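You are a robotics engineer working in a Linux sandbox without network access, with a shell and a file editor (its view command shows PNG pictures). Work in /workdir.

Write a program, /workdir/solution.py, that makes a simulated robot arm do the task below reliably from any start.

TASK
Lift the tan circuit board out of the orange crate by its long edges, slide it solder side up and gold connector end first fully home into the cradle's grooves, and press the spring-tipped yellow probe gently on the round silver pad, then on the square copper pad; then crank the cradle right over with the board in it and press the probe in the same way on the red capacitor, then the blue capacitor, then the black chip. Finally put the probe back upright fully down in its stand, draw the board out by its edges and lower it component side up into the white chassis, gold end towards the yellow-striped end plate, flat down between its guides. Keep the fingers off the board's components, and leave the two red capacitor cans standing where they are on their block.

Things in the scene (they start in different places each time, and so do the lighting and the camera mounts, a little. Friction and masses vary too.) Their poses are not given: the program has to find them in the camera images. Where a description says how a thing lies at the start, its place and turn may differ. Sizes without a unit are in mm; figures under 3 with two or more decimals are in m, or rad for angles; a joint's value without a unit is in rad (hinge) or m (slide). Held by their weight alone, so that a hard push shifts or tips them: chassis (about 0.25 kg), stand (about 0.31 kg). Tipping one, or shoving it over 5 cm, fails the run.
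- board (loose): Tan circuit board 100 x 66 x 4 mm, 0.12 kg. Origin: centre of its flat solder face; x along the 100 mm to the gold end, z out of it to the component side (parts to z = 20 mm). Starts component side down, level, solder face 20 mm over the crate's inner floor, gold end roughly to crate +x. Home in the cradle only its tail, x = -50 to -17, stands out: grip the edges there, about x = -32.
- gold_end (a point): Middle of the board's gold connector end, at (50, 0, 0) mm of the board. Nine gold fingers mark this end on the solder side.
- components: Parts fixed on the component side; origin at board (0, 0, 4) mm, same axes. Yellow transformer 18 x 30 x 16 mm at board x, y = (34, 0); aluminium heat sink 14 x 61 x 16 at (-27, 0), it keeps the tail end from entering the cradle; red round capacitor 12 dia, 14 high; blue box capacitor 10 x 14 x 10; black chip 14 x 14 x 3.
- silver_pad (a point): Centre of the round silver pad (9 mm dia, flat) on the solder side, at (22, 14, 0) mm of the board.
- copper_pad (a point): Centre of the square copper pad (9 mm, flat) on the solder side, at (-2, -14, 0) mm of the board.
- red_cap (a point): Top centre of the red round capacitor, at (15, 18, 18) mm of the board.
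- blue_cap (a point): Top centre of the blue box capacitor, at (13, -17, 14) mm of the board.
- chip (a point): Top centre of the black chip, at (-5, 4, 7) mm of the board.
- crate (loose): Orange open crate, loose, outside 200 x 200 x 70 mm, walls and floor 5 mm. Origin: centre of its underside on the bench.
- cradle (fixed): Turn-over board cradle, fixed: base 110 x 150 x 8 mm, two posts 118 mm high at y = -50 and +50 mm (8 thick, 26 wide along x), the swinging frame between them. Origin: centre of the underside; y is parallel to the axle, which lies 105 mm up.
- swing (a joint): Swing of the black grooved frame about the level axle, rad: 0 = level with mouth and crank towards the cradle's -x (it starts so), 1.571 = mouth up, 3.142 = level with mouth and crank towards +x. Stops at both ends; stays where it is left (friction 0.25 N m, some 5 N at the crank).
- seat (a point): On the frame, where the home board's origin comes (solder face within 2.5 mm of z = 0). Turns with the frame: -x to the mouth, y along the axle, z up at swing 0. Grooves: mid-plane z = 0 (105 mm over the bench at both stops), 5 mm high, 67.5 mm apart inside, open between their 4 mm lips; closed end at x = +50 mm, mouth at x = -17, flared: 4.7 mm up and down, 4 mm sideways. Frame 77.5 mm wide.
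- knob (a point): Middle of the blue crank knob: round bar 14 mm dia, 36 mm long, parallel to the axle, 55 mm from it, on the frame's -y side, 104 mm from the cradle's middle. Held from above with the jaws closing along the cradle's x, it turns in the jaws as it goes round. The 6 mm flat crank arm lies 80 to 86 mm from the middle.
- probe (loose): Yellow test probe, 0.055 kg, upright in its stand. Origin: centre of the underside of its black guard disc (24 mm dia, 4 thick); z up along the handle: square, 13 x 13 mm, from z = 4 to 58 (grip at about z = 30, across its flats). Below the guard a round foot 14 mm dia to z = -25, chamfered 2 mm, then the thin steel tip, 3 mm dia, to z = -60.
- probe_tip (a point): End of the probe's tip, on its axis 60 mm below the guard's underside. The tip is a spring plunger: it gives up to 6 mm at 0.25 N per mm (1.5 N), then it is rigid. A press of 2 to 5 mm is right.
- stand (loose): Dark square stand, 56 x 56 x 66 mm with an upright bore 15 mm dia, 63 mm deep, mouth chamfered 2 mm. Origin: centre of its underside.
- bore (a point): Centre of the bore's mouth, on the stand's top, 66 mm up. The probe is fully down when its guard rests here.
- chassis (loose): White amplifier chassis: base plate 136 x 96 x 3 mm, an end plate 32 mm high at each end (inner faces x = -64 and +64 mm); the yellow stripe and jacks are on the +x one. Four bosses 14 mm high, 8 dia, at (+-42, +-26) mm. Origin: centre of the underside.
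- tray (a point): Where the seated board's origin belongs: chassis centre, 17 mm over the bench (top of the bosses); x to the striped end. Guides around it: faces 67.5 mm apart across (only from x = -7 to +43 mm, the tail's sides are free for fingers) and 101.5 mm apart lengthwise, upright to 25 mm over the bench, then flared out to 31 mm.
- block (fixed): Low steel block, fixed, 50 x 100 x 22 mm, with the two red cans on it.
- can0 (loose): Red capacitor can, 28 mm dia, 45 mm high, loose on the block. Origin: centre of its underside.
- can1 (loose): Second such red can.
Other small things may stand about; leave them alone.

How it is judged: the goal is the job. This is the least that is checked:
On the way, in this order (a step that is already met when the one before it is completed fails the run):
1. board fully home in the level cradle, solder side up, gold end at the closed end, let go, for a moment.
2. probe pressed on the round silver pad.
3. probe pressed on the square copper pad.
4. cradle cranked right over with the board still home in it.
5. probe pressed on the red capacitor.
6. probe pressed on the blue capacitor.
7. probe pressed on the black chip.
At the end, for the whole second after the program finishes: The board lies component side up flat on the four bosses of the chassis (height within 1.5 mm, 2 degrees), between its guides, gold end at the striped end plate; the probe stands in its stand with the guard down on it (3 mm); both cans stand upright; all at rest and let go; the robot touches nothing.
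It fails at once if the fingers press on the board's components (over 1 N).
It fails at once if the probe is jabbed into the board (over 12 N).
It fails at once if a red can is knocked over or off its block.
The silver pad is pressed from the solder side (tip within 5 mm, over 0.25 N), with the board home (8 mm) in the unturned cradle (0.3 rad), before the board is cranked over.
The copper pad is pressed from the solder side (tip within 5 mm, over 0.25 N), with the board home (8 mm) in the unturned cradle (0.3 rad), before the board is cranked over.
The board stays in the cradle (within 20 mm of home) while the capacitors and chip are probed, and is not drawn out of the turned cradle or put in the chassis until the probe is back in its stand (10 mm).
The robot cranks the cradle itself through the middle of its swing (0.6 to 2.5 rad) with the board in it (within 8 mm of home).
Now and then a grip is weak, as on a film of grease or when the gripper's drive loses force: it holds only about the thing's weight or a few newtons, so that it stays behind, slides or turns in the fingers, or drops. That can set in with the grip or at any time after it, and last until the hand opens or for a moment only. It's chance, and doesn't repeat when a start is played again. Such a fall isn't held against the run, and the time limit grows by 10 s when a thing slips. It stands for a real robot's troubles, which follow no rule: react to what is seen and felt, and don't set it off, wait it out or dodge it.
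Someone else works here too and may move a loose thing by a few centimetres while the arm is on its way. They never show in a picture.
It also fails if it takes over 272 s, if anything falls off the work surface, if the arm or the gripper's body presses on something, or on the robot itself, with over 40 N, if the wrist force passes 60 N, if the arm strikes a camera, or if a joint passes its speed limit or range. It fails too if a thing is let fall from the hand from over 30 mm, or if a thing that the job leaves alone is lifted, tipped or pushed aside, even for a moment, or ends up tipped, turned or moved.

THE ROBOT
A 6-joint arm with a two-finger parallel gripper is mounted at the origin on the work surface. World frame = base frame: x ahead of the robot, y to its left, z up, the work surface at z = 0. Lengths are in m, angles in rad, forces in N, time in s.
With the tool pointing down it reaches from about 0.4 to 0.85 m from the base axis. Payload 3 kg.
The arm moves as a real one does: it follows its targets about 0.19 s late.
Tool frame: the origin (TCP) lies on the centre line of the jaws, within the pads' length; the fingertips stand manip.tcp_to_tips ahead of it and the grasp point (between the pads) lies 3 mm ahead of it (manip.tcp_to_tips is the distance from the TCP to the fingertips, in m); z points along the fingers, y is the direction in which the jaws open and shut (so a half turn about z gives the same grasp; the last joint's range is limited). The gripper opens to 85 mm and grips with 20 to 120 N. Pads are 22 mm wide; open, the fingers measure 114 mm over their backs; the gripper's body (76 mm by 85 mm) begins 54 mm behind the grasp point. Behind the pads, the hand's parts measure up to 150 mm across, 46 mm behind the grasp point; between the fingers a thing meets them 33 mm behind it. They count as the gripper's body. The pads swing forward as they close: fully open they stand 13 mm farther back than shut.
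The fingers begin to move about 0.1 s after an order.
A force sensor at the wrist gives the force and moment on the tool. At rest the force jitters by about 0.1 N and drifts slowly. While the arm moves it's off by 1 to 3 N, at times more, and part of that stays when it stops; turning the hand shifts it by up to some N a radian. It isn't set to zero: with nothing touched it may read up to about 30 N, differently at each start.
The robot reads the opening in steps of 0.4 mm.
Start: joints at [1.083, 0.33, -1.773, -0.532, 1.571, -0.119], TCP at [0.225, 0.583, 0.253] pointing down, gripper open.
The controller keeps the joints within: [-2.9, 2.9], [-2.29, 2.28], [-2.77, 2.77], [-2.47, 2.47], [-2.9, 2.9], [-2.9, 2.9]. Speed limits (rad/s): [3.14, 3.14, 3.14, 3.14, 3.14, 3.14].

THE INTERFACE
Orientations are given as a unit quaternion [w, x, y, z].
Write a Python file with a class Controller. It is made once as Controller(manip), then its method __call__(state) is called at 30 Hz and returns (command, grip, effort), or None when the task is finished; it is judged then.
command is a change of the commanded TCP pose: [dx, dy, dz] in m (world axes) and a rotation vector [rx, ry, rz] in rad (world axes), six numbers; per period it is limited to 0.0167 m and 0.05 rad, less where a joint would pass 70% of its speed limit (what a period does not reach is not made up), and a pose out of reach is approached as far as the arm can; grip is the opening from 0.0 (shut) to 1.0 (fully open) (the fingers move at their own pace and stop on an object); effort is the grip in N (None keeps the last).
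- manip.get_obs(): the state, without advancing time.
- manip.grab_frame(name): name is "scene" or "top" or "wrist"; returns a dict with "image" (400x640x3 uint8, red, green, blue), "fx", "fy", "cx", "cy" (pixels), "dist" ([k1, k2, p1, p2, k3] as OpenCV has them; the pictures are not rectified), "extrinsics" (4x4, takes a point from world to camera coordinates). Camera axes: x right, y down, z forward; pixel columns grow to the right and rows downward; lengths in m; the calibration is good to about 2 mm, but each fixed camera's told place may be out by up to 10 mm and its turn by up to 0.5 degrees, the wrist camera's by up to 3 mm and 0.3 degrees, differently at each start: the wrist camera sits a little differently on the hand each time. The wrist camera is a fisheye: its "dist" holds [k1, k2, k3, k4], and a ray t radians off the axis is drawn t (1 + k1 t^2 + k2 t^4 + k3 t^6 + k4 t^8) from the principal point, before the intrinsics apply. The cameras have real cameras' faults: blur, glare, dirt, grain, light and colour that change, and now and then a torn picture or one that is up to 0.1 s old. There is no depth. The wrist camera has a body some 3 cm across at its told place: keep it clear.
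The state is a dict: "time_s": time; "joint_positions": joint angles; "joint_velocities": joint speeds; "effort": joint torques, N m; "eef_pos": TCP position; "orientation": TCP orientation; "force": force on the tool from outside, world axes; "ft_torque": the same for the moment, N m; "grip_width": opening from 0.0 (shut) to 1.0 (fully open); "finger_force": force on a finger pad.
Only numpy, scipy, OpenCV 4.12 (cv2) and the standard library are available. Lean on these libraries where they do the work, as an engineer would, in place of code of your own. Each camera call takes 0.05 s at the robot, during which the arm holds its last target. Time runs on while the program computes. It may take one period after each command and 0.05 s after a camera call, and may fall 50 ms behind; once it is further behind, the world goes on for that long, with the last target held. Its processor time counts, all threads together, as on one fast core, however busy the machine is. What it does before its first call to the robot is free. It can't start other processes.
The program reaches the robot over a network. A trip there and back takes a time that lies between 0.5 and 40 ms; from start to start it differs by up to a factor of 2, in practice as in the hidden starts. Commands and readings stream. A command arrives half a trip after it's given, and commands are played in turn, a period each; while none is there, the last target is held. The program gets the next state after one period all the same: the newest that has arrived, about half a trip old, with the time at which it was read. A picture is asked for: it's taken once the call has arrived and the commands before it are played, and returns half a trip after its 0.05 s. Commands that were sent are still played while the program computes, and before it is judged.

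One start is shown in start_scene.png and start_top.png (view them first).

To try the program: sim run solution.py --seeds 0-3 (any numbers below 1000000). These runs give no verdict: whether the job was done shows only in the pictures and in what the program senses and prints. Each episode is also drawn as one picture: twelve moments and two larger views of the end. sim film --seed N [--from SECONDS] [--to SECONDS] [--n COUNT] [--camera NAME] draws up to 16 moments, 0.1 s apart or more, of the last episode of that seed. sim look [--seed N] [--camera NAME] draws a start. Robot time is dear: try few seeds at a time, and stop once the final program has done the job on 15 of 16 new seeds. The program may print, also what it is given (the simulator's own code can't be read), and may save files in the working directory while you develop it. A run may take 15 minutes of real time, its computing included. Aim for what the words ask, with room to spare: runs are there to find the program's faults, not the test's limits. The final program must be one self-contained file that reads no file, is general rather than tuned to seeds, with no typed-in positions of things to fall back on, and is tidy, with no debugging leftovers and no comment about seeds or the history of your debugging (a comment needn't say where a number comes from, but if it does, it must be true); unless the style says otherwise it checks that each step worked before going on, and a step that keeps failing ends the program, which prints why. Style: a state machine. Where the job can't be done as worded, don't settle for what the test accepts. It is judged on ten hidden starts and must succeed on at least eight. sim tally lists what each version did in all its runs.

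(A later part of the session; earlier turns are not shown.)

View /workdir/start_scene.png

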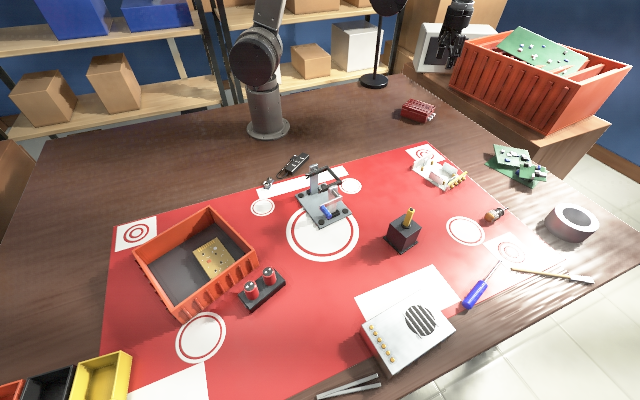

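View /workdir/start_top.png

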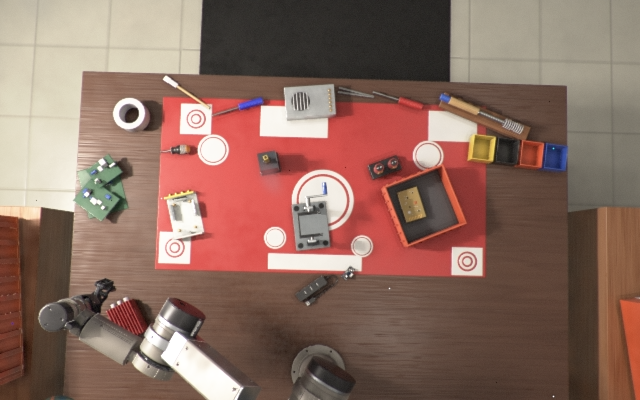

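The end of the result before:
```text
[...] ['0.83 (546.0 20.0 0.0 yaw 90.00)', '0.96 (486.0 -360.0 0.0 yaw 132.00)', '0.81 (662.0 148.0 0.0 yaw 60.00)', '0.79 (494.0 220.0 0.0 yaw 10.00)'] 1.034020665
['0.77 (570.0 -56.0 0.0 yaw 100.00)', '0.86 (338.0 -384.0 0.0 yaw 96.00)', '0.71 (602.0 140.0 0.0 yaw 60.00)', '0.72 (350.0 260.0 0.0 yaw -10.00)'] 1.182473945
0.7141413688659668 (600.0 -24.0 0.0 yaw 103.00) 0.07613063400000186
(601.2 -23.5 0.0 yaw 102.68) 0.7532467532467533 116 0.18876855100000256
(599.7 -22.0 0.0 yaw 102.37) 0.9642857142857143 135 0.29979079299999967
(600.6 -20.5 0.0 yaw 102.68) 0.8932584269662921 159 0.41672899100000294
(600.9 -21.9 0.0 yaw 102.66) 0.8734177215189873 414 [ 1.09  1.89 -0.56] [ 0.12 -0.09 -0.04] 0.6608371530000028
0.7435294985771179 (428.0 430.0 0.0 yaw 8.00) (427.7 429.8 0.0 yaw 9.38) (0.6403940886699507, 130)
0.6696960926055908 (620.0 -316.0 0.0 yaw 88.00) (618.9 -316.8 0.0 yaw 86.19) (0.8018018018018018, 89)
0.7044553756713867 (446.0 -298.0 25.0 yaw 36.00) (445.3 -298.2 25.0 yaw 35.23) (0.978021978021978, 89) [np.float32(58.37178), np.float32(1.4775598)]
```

```bash
cd /workdir; cat > src/b_arm.py <<'E'


# ------------------------------------------------------------------ motion

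FULL_OPENING = 85 * MM
SHOULDER_OFFSET = 74 * MM  # of the hand from the first joint's plane
WRIST_LIMIT = 2.86
REACH = (0.38, 0.84)


def ease(t):
    return t * t * (3 - 2 * t)


class Arm:
    """Motion primitives: generators that yield one pose change per period."""

    def __init__(self):
        self.state = None
        self.target = None
        self.opening = FULL_OPENING
        self.effort = 40.0
        self.forces = deque(maxlen=8)
        self.poses = deque(maxlen=4)
        self.zero = np.zeros(3)

    def update(self, state):
        self.state = state
        rotvec = Rotation.from_quat(state["orientation"], scalar_first=True).as_rotvec()
        self.poses.append(pose(state["eef_pos"], rotvec))
        self.forces.append(np.array(state["force"]))
        if self.target is None:
            self.target = self.hand

    @property
    def hand(self):
        return self.poses[-1]

    @property
    def width(self):
        return self.state["grip_width"] * FULL_OPENING

    def force(self, periods=2):
        return np.mean(list(self.forces)[-periods:], axis=0) - self.zero

    def tare(self):
        self.zero = np.mean(list(self.forces)[-5:], axis=0)

    @staticmethod
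    def base_angle(T):
        return np.arctan2(T[1, 3], T[0, 3]) - np.arcsin(SHOULDER_OFFSET / max(norm(T[:2, 3]), 0.1))

    @staticmethod
    def heading(T):
        """The hand's yaw, taken from the jaws' axis, which stays level when the hand is pitched."""
        return np.arctan2(T[0, 1], -T[1, 1])

    def wrist_angle(self, T):
        return wrap(self.base_angle(T) - self.heading(T))

    def can_reach(self, T):
        return abs(self.wrist_angle(T)) < WRIST_LIMIT

    def wrist_travel(self, T):
        return abs(self.wrist_angle(T) - self.wrist_angle(self.target))

    def step(self, T):
        move, rotvec = gap(self.target, T)
        self.target = T
        yield np.r_[move, rotvec]

    def wait(self, seconds):
        for _ in range(round(seconds / PERIOD)):
            yield np.zeros(6)

    def path(self, goal, speed):
        """Poses from the target to the goal: round the base, and turning the way the wrist allows."""
        start = self.target
        spin = (self.base_angle(goal) - self.wrist_angle(goal)) - (self.base_angle(start) - self.wrist_angle(start))
        tilt = gap(turn(z=spin) @ start, goal)[1]
        a, b = (np.array([norm(T[:2, 3]), np.arctan2(T[1, 3], T[0, 3]), T[2, 3]]) for T in (start, goal))
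        distance = norm((b - a) * (1, max(a[0], b[0]), 1))
        seconds = 1.5 * max(distance / speed, (abs(spin) + norm(tilt)) / 1.4, self.wrist_travel(goal) / 1.9)
        count = int(max(seconds, np.sqrt(6 * distance / 1.5), 0.1) / PERIOD) + 1
        for u in ease(np.arange(1, count + 1) / count):
            radius, bearing, height = a + u * (b - a)
            T = turn(*(u * tilt)) @ turn(z=u * spin) @ start
            T[:3, 3] = radius * np.cos(bearing), radius * np.sin(bearing), height
            yield T

    def follow(self, poses, limit=20.0):
        """Follows the poses; stops and returns False if the force on the hand passes the limit."""
        for T in poses:
            yield from self.step(T)
            if limit and norm(self.force()) > limit:
                yield from self.halt()
                return False
        return True

    def move(self, goal, speed=0.4, limit=20.0):
        return (yield from self.follow(self.path(goal, speed), limit))

    def halt(self):
        """Takes the target back to where the hand is."""
        here = self.hand
        count = int(max(norm(gap(self.target, here)[0]) / 0.012, norm(gap(self.target, here)[1]) / 0.04)) + 1
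        for left in range(count, 0, -1):
            move, rotvec = gap(self.target, here)
            T = turn(*(rotvec / left)) @ self.target
            T[:3, 3] = self.target[:3, 3] + move / left
            yield from self.step(T)

    def rest(self):
        """Waits until the hand is still."""
        yield from self.wait(0.25)
        for _ in range(45):
            if close_to(self.poses[0], self.hand, 0.25 * MM, 1e-3):
                break
            yield np.zeros(6)

    def settle(self):
        """In free space: waits until the hand is still, trims its error away and zeroes the force."""
        yield from self.rest()
        for _ in range(3):
            if close_to(self.hand, self.target, 0.35 * MM, 0.15 * DEG):
                break
            goal, self.target = self.target, self.hand
            yield from self.move(goal, limit=None)
            yield from self.rest()
        self.tare()

    def push(self, goal, speed, stop, give=0.4 * MM):
        """Moves straight to the goal, giving way sideways (m/s per N), until it meets the stop force.

        Returns whether it did.
        """
        line = goal[:3, 3] - self.target[:3, 3]
        count = int(norm(line) / speed / PERIOD) + 1
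        direction = line / norm(line)
        for i in range(count + 9):
            force = self.force()
            against = -force @ direction
            sideways = force + against * direction
            if against > stop or norm(sideways) > 20:
                yield from self.halt()
                return True
            sideways *= max(0.0, 1 - 1.0 / max(norm(sideways), 1e-6))
            yield from self.step(shift(*((i < count) * line / count + give * PERIOD * sideways)) @ self.target)
        return False

    def jaws(self, opening, effort=None):
        """Moves the fingers and waits until they stop."""
        self.opening = opening
        self.effort = effort or self.effort
        widths = deque([np.inf], maxlen=5)
        yield from self.wait(0.2)
        for _ in range(60):
            widths.append(self.width)
            if np.ptp(widths) < 0.3 * MM:
                break
            yield np.zeros(6)
E
cat > src/c_job.py <<'E'


# --------------------------------------------------------------------- job

BOARD_WIDTH = 66 * MM
BOARD_GRIP_X = -33 * MM
BOARD_OPENING = 80 * MM
BOARD_BITE = 7.5 * MM  # fingertips past the board's mid-plane
CRATE_BOARD_HEIGHT = 25 * MM
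TRAY_HEIGHT = 17 * MM
HANDLE_WIDTH = 13 * MM
PROBE_GRIP = shift(z=33 * MM) @ FLIP  # the hand in the probe's frame
PROBE_OPENING = 45 * MM
TIP = shift(z=-60 * MM)
PRESS_DEPTH = 3.5 * MM
TIP_STIFFNESS = 250.0
CLEAR_HEIGHT = 0.140  # above everything on the bench
TEST_POINTS = (
    ("silver pad", 0.0, (22, 14, 0)),
    ("copper pad", 0.0, (-2, -14, 0)),
    ("red capacitor", np.pi, (15, 18, 18)),
    ("blue capacitor", np.pi, (13, -17, 14)),
    ("black chip", np.pi, (-5, 4, 7)),
)
MAX_SETBACKS = 4


class Setback(Exception):
    """A step did not work out; the state machine goes on in the given state."""

    def __init__(self, reason, state=None):
        super().__init__(reason)
        self.state = state


def require(condition, reason, state=None):
    if not condition:
        raise Setback(reason, state)


def in_reach(x, y):
    return (np.hypot(x, y) > 0.36) & (np.hypot(x, y) < 0.86)


def around(yaw, span, step):
    return yaw + np.arange(-span, span + 0.1, step) * DEG


class Controller:
    """The state machine. Each state is a generator of arm commands that returns the next state."""

    def __init__(self, manip):
        self.manip = manip
        self.arm = Arm()
        self.mount = np.eye(4)  # correction of the wrist camera's told pose
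        self.cradle = self.stand = self.chassis = self.board = self.probe = None
        self.swing = 0.0
        self.held = None  # pose of the held thing in the tool frame
        self.to_test = deque(TEST_POINTS)
        self.machine = self.run()

    def __call__(self, state):
        self.arm.update(state)
        command = next(self.machine, None)
        if command is None:
            return None
        return command, self.arm.opening / FULL_OPENING, self.arm.effort

    def run(self):
        setbacks = Counter()
        state = self.survey
        while state:
            self.say(state.__name__)
            try:
                state = yield from state()
            except Setback as setback:
                self.say(f"{state.__name__}: {setback}")
                setbacks[state] += 1
                if setbacks[state] > MAX_SETBACKS:
                    self.say(f"giving up: {state.__name__} keeps failing ({setback})")
                    return
                state = setback.state or state

    def say(self, text):
        print(f"{self.arm.state['time_s']:6.1f} s  {text}")

    # ---- looking and moving

    def look(self, blockers=()):
        fingers = placed(self.arm.hand, finger_parts(self.arm.width))
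        return View(self.manip.grab_frame("wrist"), self.mount, fingers + list(blockers))

    def go(self, goal, speed=0.4, limit=20.0):
        require((yield from self.arm.move(goal, speed, limit)), "the hand bumped into something")

    def rise(self, height):
        lift = height - self.arm.target[2, 3]
        if lift > 2 * MM:
            yield from self.arm.move(shift(z=lift) @ self.arm.target, 0.25, limit=None)

    def travel(self, goal, hanging=25 * MM):
        """Goes up, across and down; hanging is how far the hand or its load reaches below the TCP."""
        height = CLEAR_HEIGHT + hanging
        yield from self.rise(height)
        yield from self.go(shift(z=max(0.0, height - goal[2, 3])) @ goal)
        if height > goal[2, 3]:
            yield from self.go(goal, 0.2)
        yield from self.arm.rest()

    def viewpoint(self, xy, yaw, height, ahead=25 * MM):
        """A hand pose, at the nearest yaw the wrist allows, that has the point in plain view."""
        hand = downward((*xy[:2], height), yaw)
        excess = self.arm.wrist_angle(hand) - np.clip(self.arm.wrist_angle(hand), -2.6, 2.6)
        hand = hand @ turn(z=-excess) @ shift(x=-ahead)
        hand[:2, 3] *= np.clip(norm(hand[:2, 3]), *REACH) / norm(hand[:2, 3])
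        return hand

    def handiest(self, hands):
        """Of equivalent hand poses, the one that the wrist reaches soonest."""
        return min(hands, key=lambda T: self.arm.wrist_travel(T) + 10 * (abs(self.arm.wrist_angle(T)) > 2.5))

    # ---- where things are

    def frame_pose(self, swing=None):
        return self.cradle @ shift(z=AXLE_HEIGHT) @ turn(y=self.swing if swing is None else swing)

    def home_pose(self, sag=0.0):
        """The board home in the level frame, sag below the middle of the grooves."""
        return shift(z=-sag) @ self.frame_pose() @ shift(SEAT_X, 0, 2 * MM) @ FLIP

    def cradle_blockers(self):
        return placed(self.cradle, POSTS) + placed(self.frame_pose(), FRAME)

    def board_grips(self, board):
        """The two hand poses that take a level board by its edges; the first has the camera over it."""
        point = apply(board, (BOARD_GRIP_X, 0, 2 * MM)) + (0, 0, tips_ahead(BOARD_WIDTH) - BOARD_BITE)
        return [downward(point, yaw_of(board) + half) for half in (0, np.pi)]

    def find_board(self, view, guess):
        """The board lying solder side up near a guess."""
        score, flat = search(view, [Mark([SLAB], guess[2, 3], 40)], guess[:2, 3], 0.07,
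                             np.arange(0, 180, 6) * DEG, 2 * MM)
        lying = fit([view], [SLAB], shift(z=guess[2, 3]) @ flat @ FLIP, ON_BENCH).pose
        ends = [lying, lying @ turn(z=np.pi)]
        found = fit([view], BOARD, max(ends, key=lambda T: contrast_of(view, [SILVER_PAD, COPPER_PAD], T)), ON_BENCH)
        require(score > 0.4 and found.share > 0.5, "the board is not to be seen")
        return found.pose

    def find_stand(self, view, with_probe):
        marks = STAND_MARKS + PROBE_MARKS * with_probe
        score, rough = search(view, marks, self.stand[:2, 3], 0.07, np.arange(0, 90, 7.5) * DEG, 2 * MM)
        if with_probe:
            view.block(placed(rough @ shift(z=STAND_HEIGHT), [rod(0, 0, (0, 58), 24)]))
        found = fit([view], STAND, rough, ON_BENCH)
        require(score > 0.3 and found.share > 0.5, "the stand is not to be seen")
        self.stand = found.pose

    def find_probe(self):
        """Updates the poses of the stand and of the probe standing in it."""
        view = self.look()
        blocked = view.blocked.copy()
        self.find_stand(view, True)
        view.blocked = blocked
        fits = [fit([view], PROBE, self.stand @ shift(z=STAND_HEIGHT) @ turn(z=yaw), (0.002, 0.002, 0, 0, 0, 0.5), (5, 3))
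                for yaw in np.arange(0, 90, 30) * DEG]
        found = max(fits, key=lambda f: f.count)
        require(found.share > 0.4, "the probe is not to be seen in its stand")
        self.probe = found.pose

    def held_board(self):
        """Measures where the board is in the hand."""
        view = self.look()
        found = fit([view], BOARD, self.arm.hand @ self.held, (0.004, 0.001, 0.002, 0.005, 0.03, 0.01), (12, 6, 3))
        return inv(self.arm.hand) @ found.pose

    def held_probe(self):
        view = self.look()

    # ---- states

    def survey(self):
        """Rough places from the top camera."""
        view = View(self.manip.grab_frame("top"))

        def locate(name, marks, turns, step):
            score, T = search(view, marks, (0.53, 0), (0.32, 0.62), np.arange(0, turns, step) * DEG, 4 * MM, in_reach)
            require(score > 0.35, f"the top camera does not show the {name}")
            return T

        self.cradle = locate("cradle", CRADLE_MARKS, 360, 10)
        self.chassis = locate("chassis", CHASSIS_MARKS, 360, 10)
        self.stand = locate("stand", STAND_MARKS + PROBE_MARKS, 90, 15)
        self.board = locate("board", [Mark([SLAB], CRATE_BOARD_HEIGHT, 40)], 180, 12) @ shift(z=CRATE_BOARD_HEIGHT)
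        yield from self.arm.wait(0.2)
        self.arm.tare()
        return self.calibrate

    def calibrate(self):
        """Three views of the cradle, a quarter turn apart, give its pose and the camera's true place."""
        views = []
        for quarter in (0, -1, -2):
            yaw = yaw_of(self.cradle) + quarter * np.pi / 2
            yield from self.travel(self.viewpoint(self.cradle[:2, 3], yaw, 0.195, 15 * MM))
            yield from self.arm.wait(0.15)
            views.append(self.look())
        rough = search(views[0], CRADLE_MARKS, self.cradle[:2, 3], 0.04, around(yaw_of(self.cradle), 15, 3), 2 * MM)[1]
        found = fit(views, CRADLE, rough, ON_BENCH, (12, 6, 3, 3), (0.002,) * 3 + (0.003,) * 3)
        require(found.share > 0.55, "the cradle does not match its pictures", self.survey)
        self.cradle, self.mount = found.pose, found.mount @ self.mount
        return self.pick_board

    def pick_board(self):
        self.arm.opening = BOARD_OPENING
        hand = self.handiest([downward(self.board[:3, 3], yaw_of(self.board) + half) for half in (0, np.pi)])
        yield from self.travel(self.viewpoint(self.board[:2, 3], yaw_of(hand), 0.17))
        self.board = self.find_board(self.look(), self.board)
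        for _ in range(4):
            grip = next(T for T in self.board_grips(self.board) if self.arm.can_reach(T))
            yield from self.go(shift(z=self.arm.target[2, 3] - grip[2, 3]) @ grip)
            yield from self.go(shift(z=0.045) @ grip, 0.2)
            yield from self.arm.rest()
            planned, self.board = self.board, self.find_board(self.look(), self.board)
            if close_to(planned, self.board, 4 * MM, 3 * DEG):
                break
            yield from self.rise(0.15)
        grip = self.handiest(self.board_grips(self.board)) if False else min(self.board_grips(self.board), key=self.arm.wrist_travel)
        self.arm.tare()
        yield from self.go(grip, 0.08, 8.0)
        yield from self.arm.settle()
        yield from self.arm.jaws(0.0, 50.0)
        require(abs(self.arm.width - BOARD_WIDTH) < 3 * MM, "the fingers missed the board")
        self.held = inv(self.arm.hand) @ self.board
        self.held[1, 3] = 0
        self.held[:3, :3] = self.held[:3, :3].round()
        self.held_board()
        yield from self.arm.move(shift(z=0.015) @ self.arm.target, 0.08)
        yield from self.arm.rest()
        self.held_board()
        return self.insert_board

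    def insert_board(self):
        home = self.home_pose() @ inv(self.held)
        inward = self.home_pose()[:3, 0]
        yield from self.travel(shift(*(-0.072 * inward)) @ home, 35 * MM)
        yield from self.arm.settle()
        self.held_board()
        yield from self.arm.push(shift(*(-0.006 * inward)) @ home, 0.025, 10.0)
        yield from self.arm.push(shift(*(0.009 * inward)) @ self.arm.target, 0.008, 6.0)
        yield from self.arm.rest()
        self.say(f"home {1e3 * (inv(self.home_pose()) @ self.arm.hand @ self.held)[:3, 3]}")
        yield from self.arm.jaws(BOARD_OPENING)
        yield from self.rise(0.15)
        yield from self.arm.rest()
        self.check_home()
        return self.pick_probe

    def check_home(self):
        found = fit([self.look(self.cradle_blockers())], BOARD, self.home_pose(0.5 * MM), (0.005, 0.001, 0, 0, 0, 0.01))
        self.board = found.pose
        self.say(f"home {1e3 * (inv(self.home_pose()) @ found.pose)[:3, 3]}")

    def probe_grips(self):
        return [self.probe @ turn(z=k * np.pi / 2) @ PROBE_GRIP for k in range(4)]

    def pick_probe(self):
        self.arm.opening = PROBE_OPENING if self.arm.target[2, 3] > 0.149 else self.arm.opening
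        yield from self.travel(self.viewpoint(self.stand[:2, 3], yaw_of(self.arm.target), 0.19))
        self.find_probe()
        for _ in range(4):
            yield from self.go(shift(z=0.058) @ self.handiest(self.probe_grips()))
            yield from self.arm.rest()
            planned = self.probe
            self.find_probe()
            if norm(gap(planned, self.probe)[0]) < 4 * MM:
                break
        self.arm.tare()
        yield from self.go(min(self.probe_grips(), key=self.arm.wrist_travel), 0.1, 8.0)
        yield from self.arm.settle()
        yield from self.arm.jaws(0.0, 40.0)
        require(abs(self.arm.width - HANDLE_WIDTH) < 3 * MM, "the fingers missed the probe")
        self.held = inv(PROBE_GRIP)
        self.held_probe()
        yield from self.arm.move(shift(z=0.075) @ self.arm.target, 0.12)
        yield from self.arm.rest()
        self.held_probe()
        return self.press

    def press(self):
        name, _, point = self.to_test[0]
        spot = apply(self.board, np.array(point) * MM)
        hand = self.arm.target.copy()
        hand[:3, 3] += spot - (hand @ self.held @ TIP)[:3, 3]
        if norm(gap(hand, self.arm.target)[0][:2]) > 0.06:
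            yield from self.travel(shift(z=0.03) @ hand, 0.095)
        yield from self.go(shift(z=self.arm.target[2, 3] - hand[2, 3]) @ hand)
        yield from self.go(shift(z=0.004) @ hand, 0.1)
        yield from self.arm.settle()
        self.held_probe()
        yield from self.arm.wait(0.2)
        self.arm.tare()
        yield from self.arm.push(shift(z=-PRESS_DEPTH) @ hand, 0.008, 2.5, 0.0)
        yield from self.arm.wait(0.5)
        self.say(f"{name}: {self.arm.force(8)}")
        self.held_probe()
        yield from self.rise(0.135 + 0.093)
        self.to_test.popleft()
        return self.press if self.to_test and self.to_test[0][1] == self.swing else self.stow_probe

    def stow_probe(self):
        def hand_for(height):
            hand = self.arm.target.copy()
            hand[:3, 3] += self.stand[:3, 3] + (0, 0, STAND_HEIGHT + height) - (hand @ self.held)[:3, 3]
            return hand

        yield from self.travel(hand_for(0.085), 0.095)
        for _ in range(4):
            planned = self.stand
            self.find_stand(self.look(placed(self.arm.hand @ self.held, [rod(0, 0, (-25, 58), 24)])), False)
            yield from self.go(hand_for(0.066))
            yield from self.arm.settle()
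            if norm(gap(planned, self.stand)[0]) < 2 * MM:
                break
        self.held_probe()
        yield from self.arm.push(hand_for(0.030), 0.04, 5.0)
        yield from self.arm.push(hand_for(0.004), 0.025, 6.0)
        yield from self.arm.push(shift(z=-0.006) @ self.arm.target, 0.008, 3.0)
        yield from self.arm.jaws(PROBE_OPENING)
        yield from self.rise(0.16)
        yield from self.arm.rest()
        self.find_probe()
        return self.crank if self.to_test else self.draw_board

    def knob_grip(self, swing, half):
        knob = apply(self.frame_pose(swing), (-CRANK_RADIUS, KNOB_Y, 0))
        return downward(knob, yaw_of(self.cradle) + np.pi / 2 + half)

    def crank(self):
        half = np.pi
        grip = self.knob_grip(self.swing, half)
        self.arm.opening = 40 * MM
        yield from self.travel(grip)
        yield from self.arm.settle()
        self.look()
        yield from self.arm.jaws(0.0, 20.0)
        self.arm.tare()
        angles = self.swing + (np.pi - self.swing) * ease(np.linspace(0, 1, 120))
        yield from self.arm.follow((self.knob_grip(a, half) for a in angles), 30.0)
        yield from self.arm.rest()
        self.look()
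        yield from self.arm.push(shift(z=-0.012) @ self.arm.target, 0.01, 12.0)
        yield from self.arm.jaws(40 * MM)
        self.swing = np.pi
        self.arm.opening = BOARD_OPENING
        yield from self.travel(shift(z=0.055) @ self.board_grips(self.home_pose())[0])
        self.check_home()
        return self.pick_probe

    def draw_board(self):
        self.arm.opening = BOARD_OPENING
        grip = self.board_grips(self.board)[0]
        yield from self.travel(shift(z=0.055) @ grip)
        self.check_home()
        grip = self.board_grips(self.board)[0]
        yield from self.go(grip, 0.1, 8.0)
        yield from self.arm.settle()
        yield from self.arm.jaws(0.0, 50.0)
        self.held = inv(self.arm.hand) @ self.board
        self.held[1, 3] = 0
        self.held[:3, :3] = self.held[:3, :3].round()
        self.held_board()
        yield from self.arm.push(shift(*(-0.072 * self.home_pose()[:3, 0])) @ shift(z=0.0005) @ self.arm.target, 0.035, 15.0)
        yield from self.arm.rest()
        self.held_board()
        return self.seat_board

    def seat_board(self):
        def hand_for(x, y, z):
            return self.chassis @ shift(x, y, TRAY_HEIGHT + z) @ inv(self.held)

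        def look():
            return self.look(placed(self.arm.hand @ self.held, BOARD))

        yield from self.travel(hand_for(0, 0.085, 0.14))
        self.held_board()
        view = look()
        rough = search(view, CHASSIS_MARKS, self.chassis[:2, 3], 0.07, around(yaw_of(self.chassis), 32, 4), 2 * MM)[1]
        self.chassis = fit([view], CHASSIS, rough, ON_BENCH).pose
        yield from self.go(hand_for(-0.015, 0, 0.14))
        yield from self.go(hand_for(-0.015, 0, 0.035), 0.2)
        yield from self.arm.rest()
        self.chassis = fit([view, look()], CHASSIS, self.chassis, ON_BENCH).pose
        self.held_board()
        yield from self.go(hand_for(0, 0, 0.022), 0.1)
        yield from self.arm.settle()
        yield from self.arm.push(hand_for(0, 0, 0.003), 0.015, 6.0)
        yield from self.arm.push(shift(z=-0.006) @ self.arm.target, 0.006, 3.0)
        yield from self.arm.rest()
        self.say(f"seat {1e3 * (inv(self.chassis) @ self.arm.hand @ self.held)[:3, 3]}")
        yield from self.arm.jaws(BOARD_OPENING)
        yield from self.rise(0.10)
        yield from self.arm.rest()
        self.look()
        return None
E
cat > src/z_dev.py <<'E'


import pickle as _pk, time as _tm, traceback as _tb, sys as _sys
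np.set_printoptions(precision=2, suppress=True, linewidth=160)
_Base, _fit, _search = Controller, fit, search
_calls = []
def _show(T): return '(%.1f %.1f %.1f r %s)' % (*(T[:3, 3] * 1e3), np.round(Rotation.from_matrix(T[:3, :3]).as_euler('xyz') / DEG, 1))
def fit(views, parts, T, *a, **k):
    r = _fit(views, parts, T, *a, **k)
    _calls.append((_sys._getframe(1).f_code.co_name, [v.index for v in views], [tuple(p) for p in parts], T, tuple(r), [np.packbits(v.blocked) for v in views], [v.extrinsics for v in views]))
    return r
_vinit = View.__init__
def _vi(self, frame, *a, **k):
    _vinit(self, frame, *a, **k); self.index = frame.get('index')
View.__init__ = _vi
class _Manip:
    def __init__(s, m, c): s.m = m; s.c = c; s.tcp_to_tips = m.tcp_to_tips
    def get_obs(s): return s.m.get_obs()
    def grab_frame(s, n):
        f = dict(s.m.grab_frame(n)); c = s.c; f['index'] = len(c.frames)
        c.frames.append(dict(name=n, f=f, t=c.arm.state['time_s'], hand=c.arm.hand, width=c.arm.width, mount=c.mount, held=c.held, who=_sys._getframe(2).f_code.co_name, cradle=c.cradle, swing=c.swing))
        return f
class Controller(_Base):
    def __init__(s, m):
        s.frames = []; s.log = []; s.said = []; super().__init__(_Manip(m, s))
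    def say(s, t): s.said.append((s.arm.state['time_s'], t)); super().say(t)
    def __call__(s, st):
        try: r = super().__call__(st)
        except Exception: print(_tb.format_exc()); r = None
        s.log.append((st['time_s'], s.arm.hand, s.arm.target, np.array(st['force']), s.arm.zero, np.array(st['ft_torque']), s.arm.width, st['finger_force'], np.array(st['joint_positions'])))
        if not hasattr(s, 'tag'): s.tag = 'data/run_%d' % (_tm.time_ns() // 1000 % 10**10); print(s.tag); s.saved = 0; s.savedn = 0; s.savedc = 0; s.savedl = 0
        if r is None or len(s.frames) > s.savedn or len(s.log) - s.savedl > 15:
            with open(s.tag + '.pkl', 'ab') as f: _pk.dump((s.frames[s.savedn:], _calls[s.savedc:], s.log[s.savedl:], s.said[s.saved:]), f)
            s.savedn, s.savedc, s.savedl, s.saved = len(s.frames), len(_calls), len(s.log), len(s.said)
        return r
E
cat > mk.sh <<'E'
cat src/a_vision.py src/b_arm.py src/c_job.py > solution.py; cat solution.py src/z_dev.py > dev.py; python3 -c "import dev"
E
cat >> dv.py <<'E'
def load(p):
    out=[[],[],[],[]]
    with open(p if '/' in str(p) else 'data/run_%s.pkl'%p,'rb') as f:
        while True:
            try: c=pickle.load(f)
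            except EOFError: return out
            for o,x in zip(out,c): o+=x
def full(T): return '(%.1f %.1f %.1f r %s)' % (*(T[:3, 3] * 1e3), np.round(Rotation.from_matrix(T[:3, :3]).as_euler('xyz') / DEG, 2))
def view_of(fr,c,k=0):
    v=View(fr[c[1][k]]['f']); v.blocked=np.unpackbits(c[5][k]).reshape(400,640); v.extrinsics=c[6][k]; return v
def label(im,t): cv2.putText(im,t,(5,18),0,0.6,(0,255,255),2); return im
E
sh mk.sh && time sim run dev.py --seeds 0-1
```

```text
seed 0: stopped at 111.93 s: the force at the wrist passed 60 N (111.93 s, 0.35 s of it while the program computed)
  peaks (forces smoothed over 0.04 s; joint_speed as a share of its limit): {'wrist_N': 61.43, 'joint_speed': 0.56}
  printed:
       0.0 s  survey
    data/run_8995240037
       0.5 s  calibrate
       9.3 s  pick_board
      16.2 s  pick_board: the board is not to be seen
      16.2 s  pick_board
      23.3 s  insert_board
      33.0 s  home [2.6  1.41 6.99]
      34.6 s  home [0.02 1.13 0.5 ]
      34.6 s  pick_probe
      42.4 s  press
      49.0 s  silver pad: [ 0.13 -0.02  0.09]
      49.5 s  press
      53.3 s  copper pad: [ 0.13 -0.04 -0.03]
      53.7 s  stow_probe
      62.0 s  crank
      70.9 s  home [ 2.91 -0.55 -0.5 ]
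      70.9 s  pick_probe
      77.6 s  press
      84.1 s  red capacitor: [0.17 0.13 0.05]
      84.5 s  press
      89.0 s  blue capacitor: [-0.12 -0.16 -0.06]
      89.4 s  press
      94.0 s  black chip: [-0.15 -0.05  0.11]
      94.5 s  stow_probe
     106.7 s  draw_board
     108.9 s  home [ 3.41 -0.   -0.5 ]
     111.6 s  seat_board
seed 1: ran (100.67 s, 0.58 s of it while the program computed)
  peaks (forces smoothed over 0.04 s; joint_speed as a share of its limit): {'wrist_N': 28.41, 'joint_speed': 0.56}
  printed:
       0.0 s  survey
    data/run_8995670514
       0.7 s  calibrate
       8.9 s  pick_board
      15.6 s  insert_board
      25.6 s  home [0.79 0.   0.24]
      27.0 s  home [0.09 0.29 0.5 ]
      27.0 s  pick_probe
      34.7 s  press
      41.2 s  silver pad: [0.18 0.01 0.89]
      41.7 s  press
      45.9 s  copper pad: [-0.08 -0.07  0.87]
      46.3 s  stow_probe
      56.3 s  crank
      67.2 s  home [ 4.74 -0.24 -0.5 ]
      67.2 s  pick_probe
      74.0 s  press
      80.4 s  red capacitor: [ 0.02  0.26 -0.12]
      80.8 s  press
      85.3 s  blue capacitor: [-0.01  0.09  0.11]
      85.7 s  press
      89.4 s  black chip: [-0.02  0.09  0.08]
      89.9 s  stow_probe
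      92.0 s  stow_probe: the stand is not to be seen
      92.0 s  stow_probe
      93.8 s  stow_probe: the stand is not to be seen
      93.8 s  stow_probe
      95.7 s  stow_probe: the stand is not to be seen
      95.7 s  stow_probe
      97.5 s  stow_probe: the stand is not to be seen
      97.5 s  stow_probe
      99.3 s  stow_probe: the stand is not to be seen
      99.3 s  giving up: stow_probe keeps failing (the stand is not to be seen)
seed 0 drawn, picture: /workdir/pics/film_15_0.png
seed 1 drawn, picture: /workdir/pics/film_15_1.png
2 run

real	6m10.116s
user	0m0.075s
sys	0m0.018s
```

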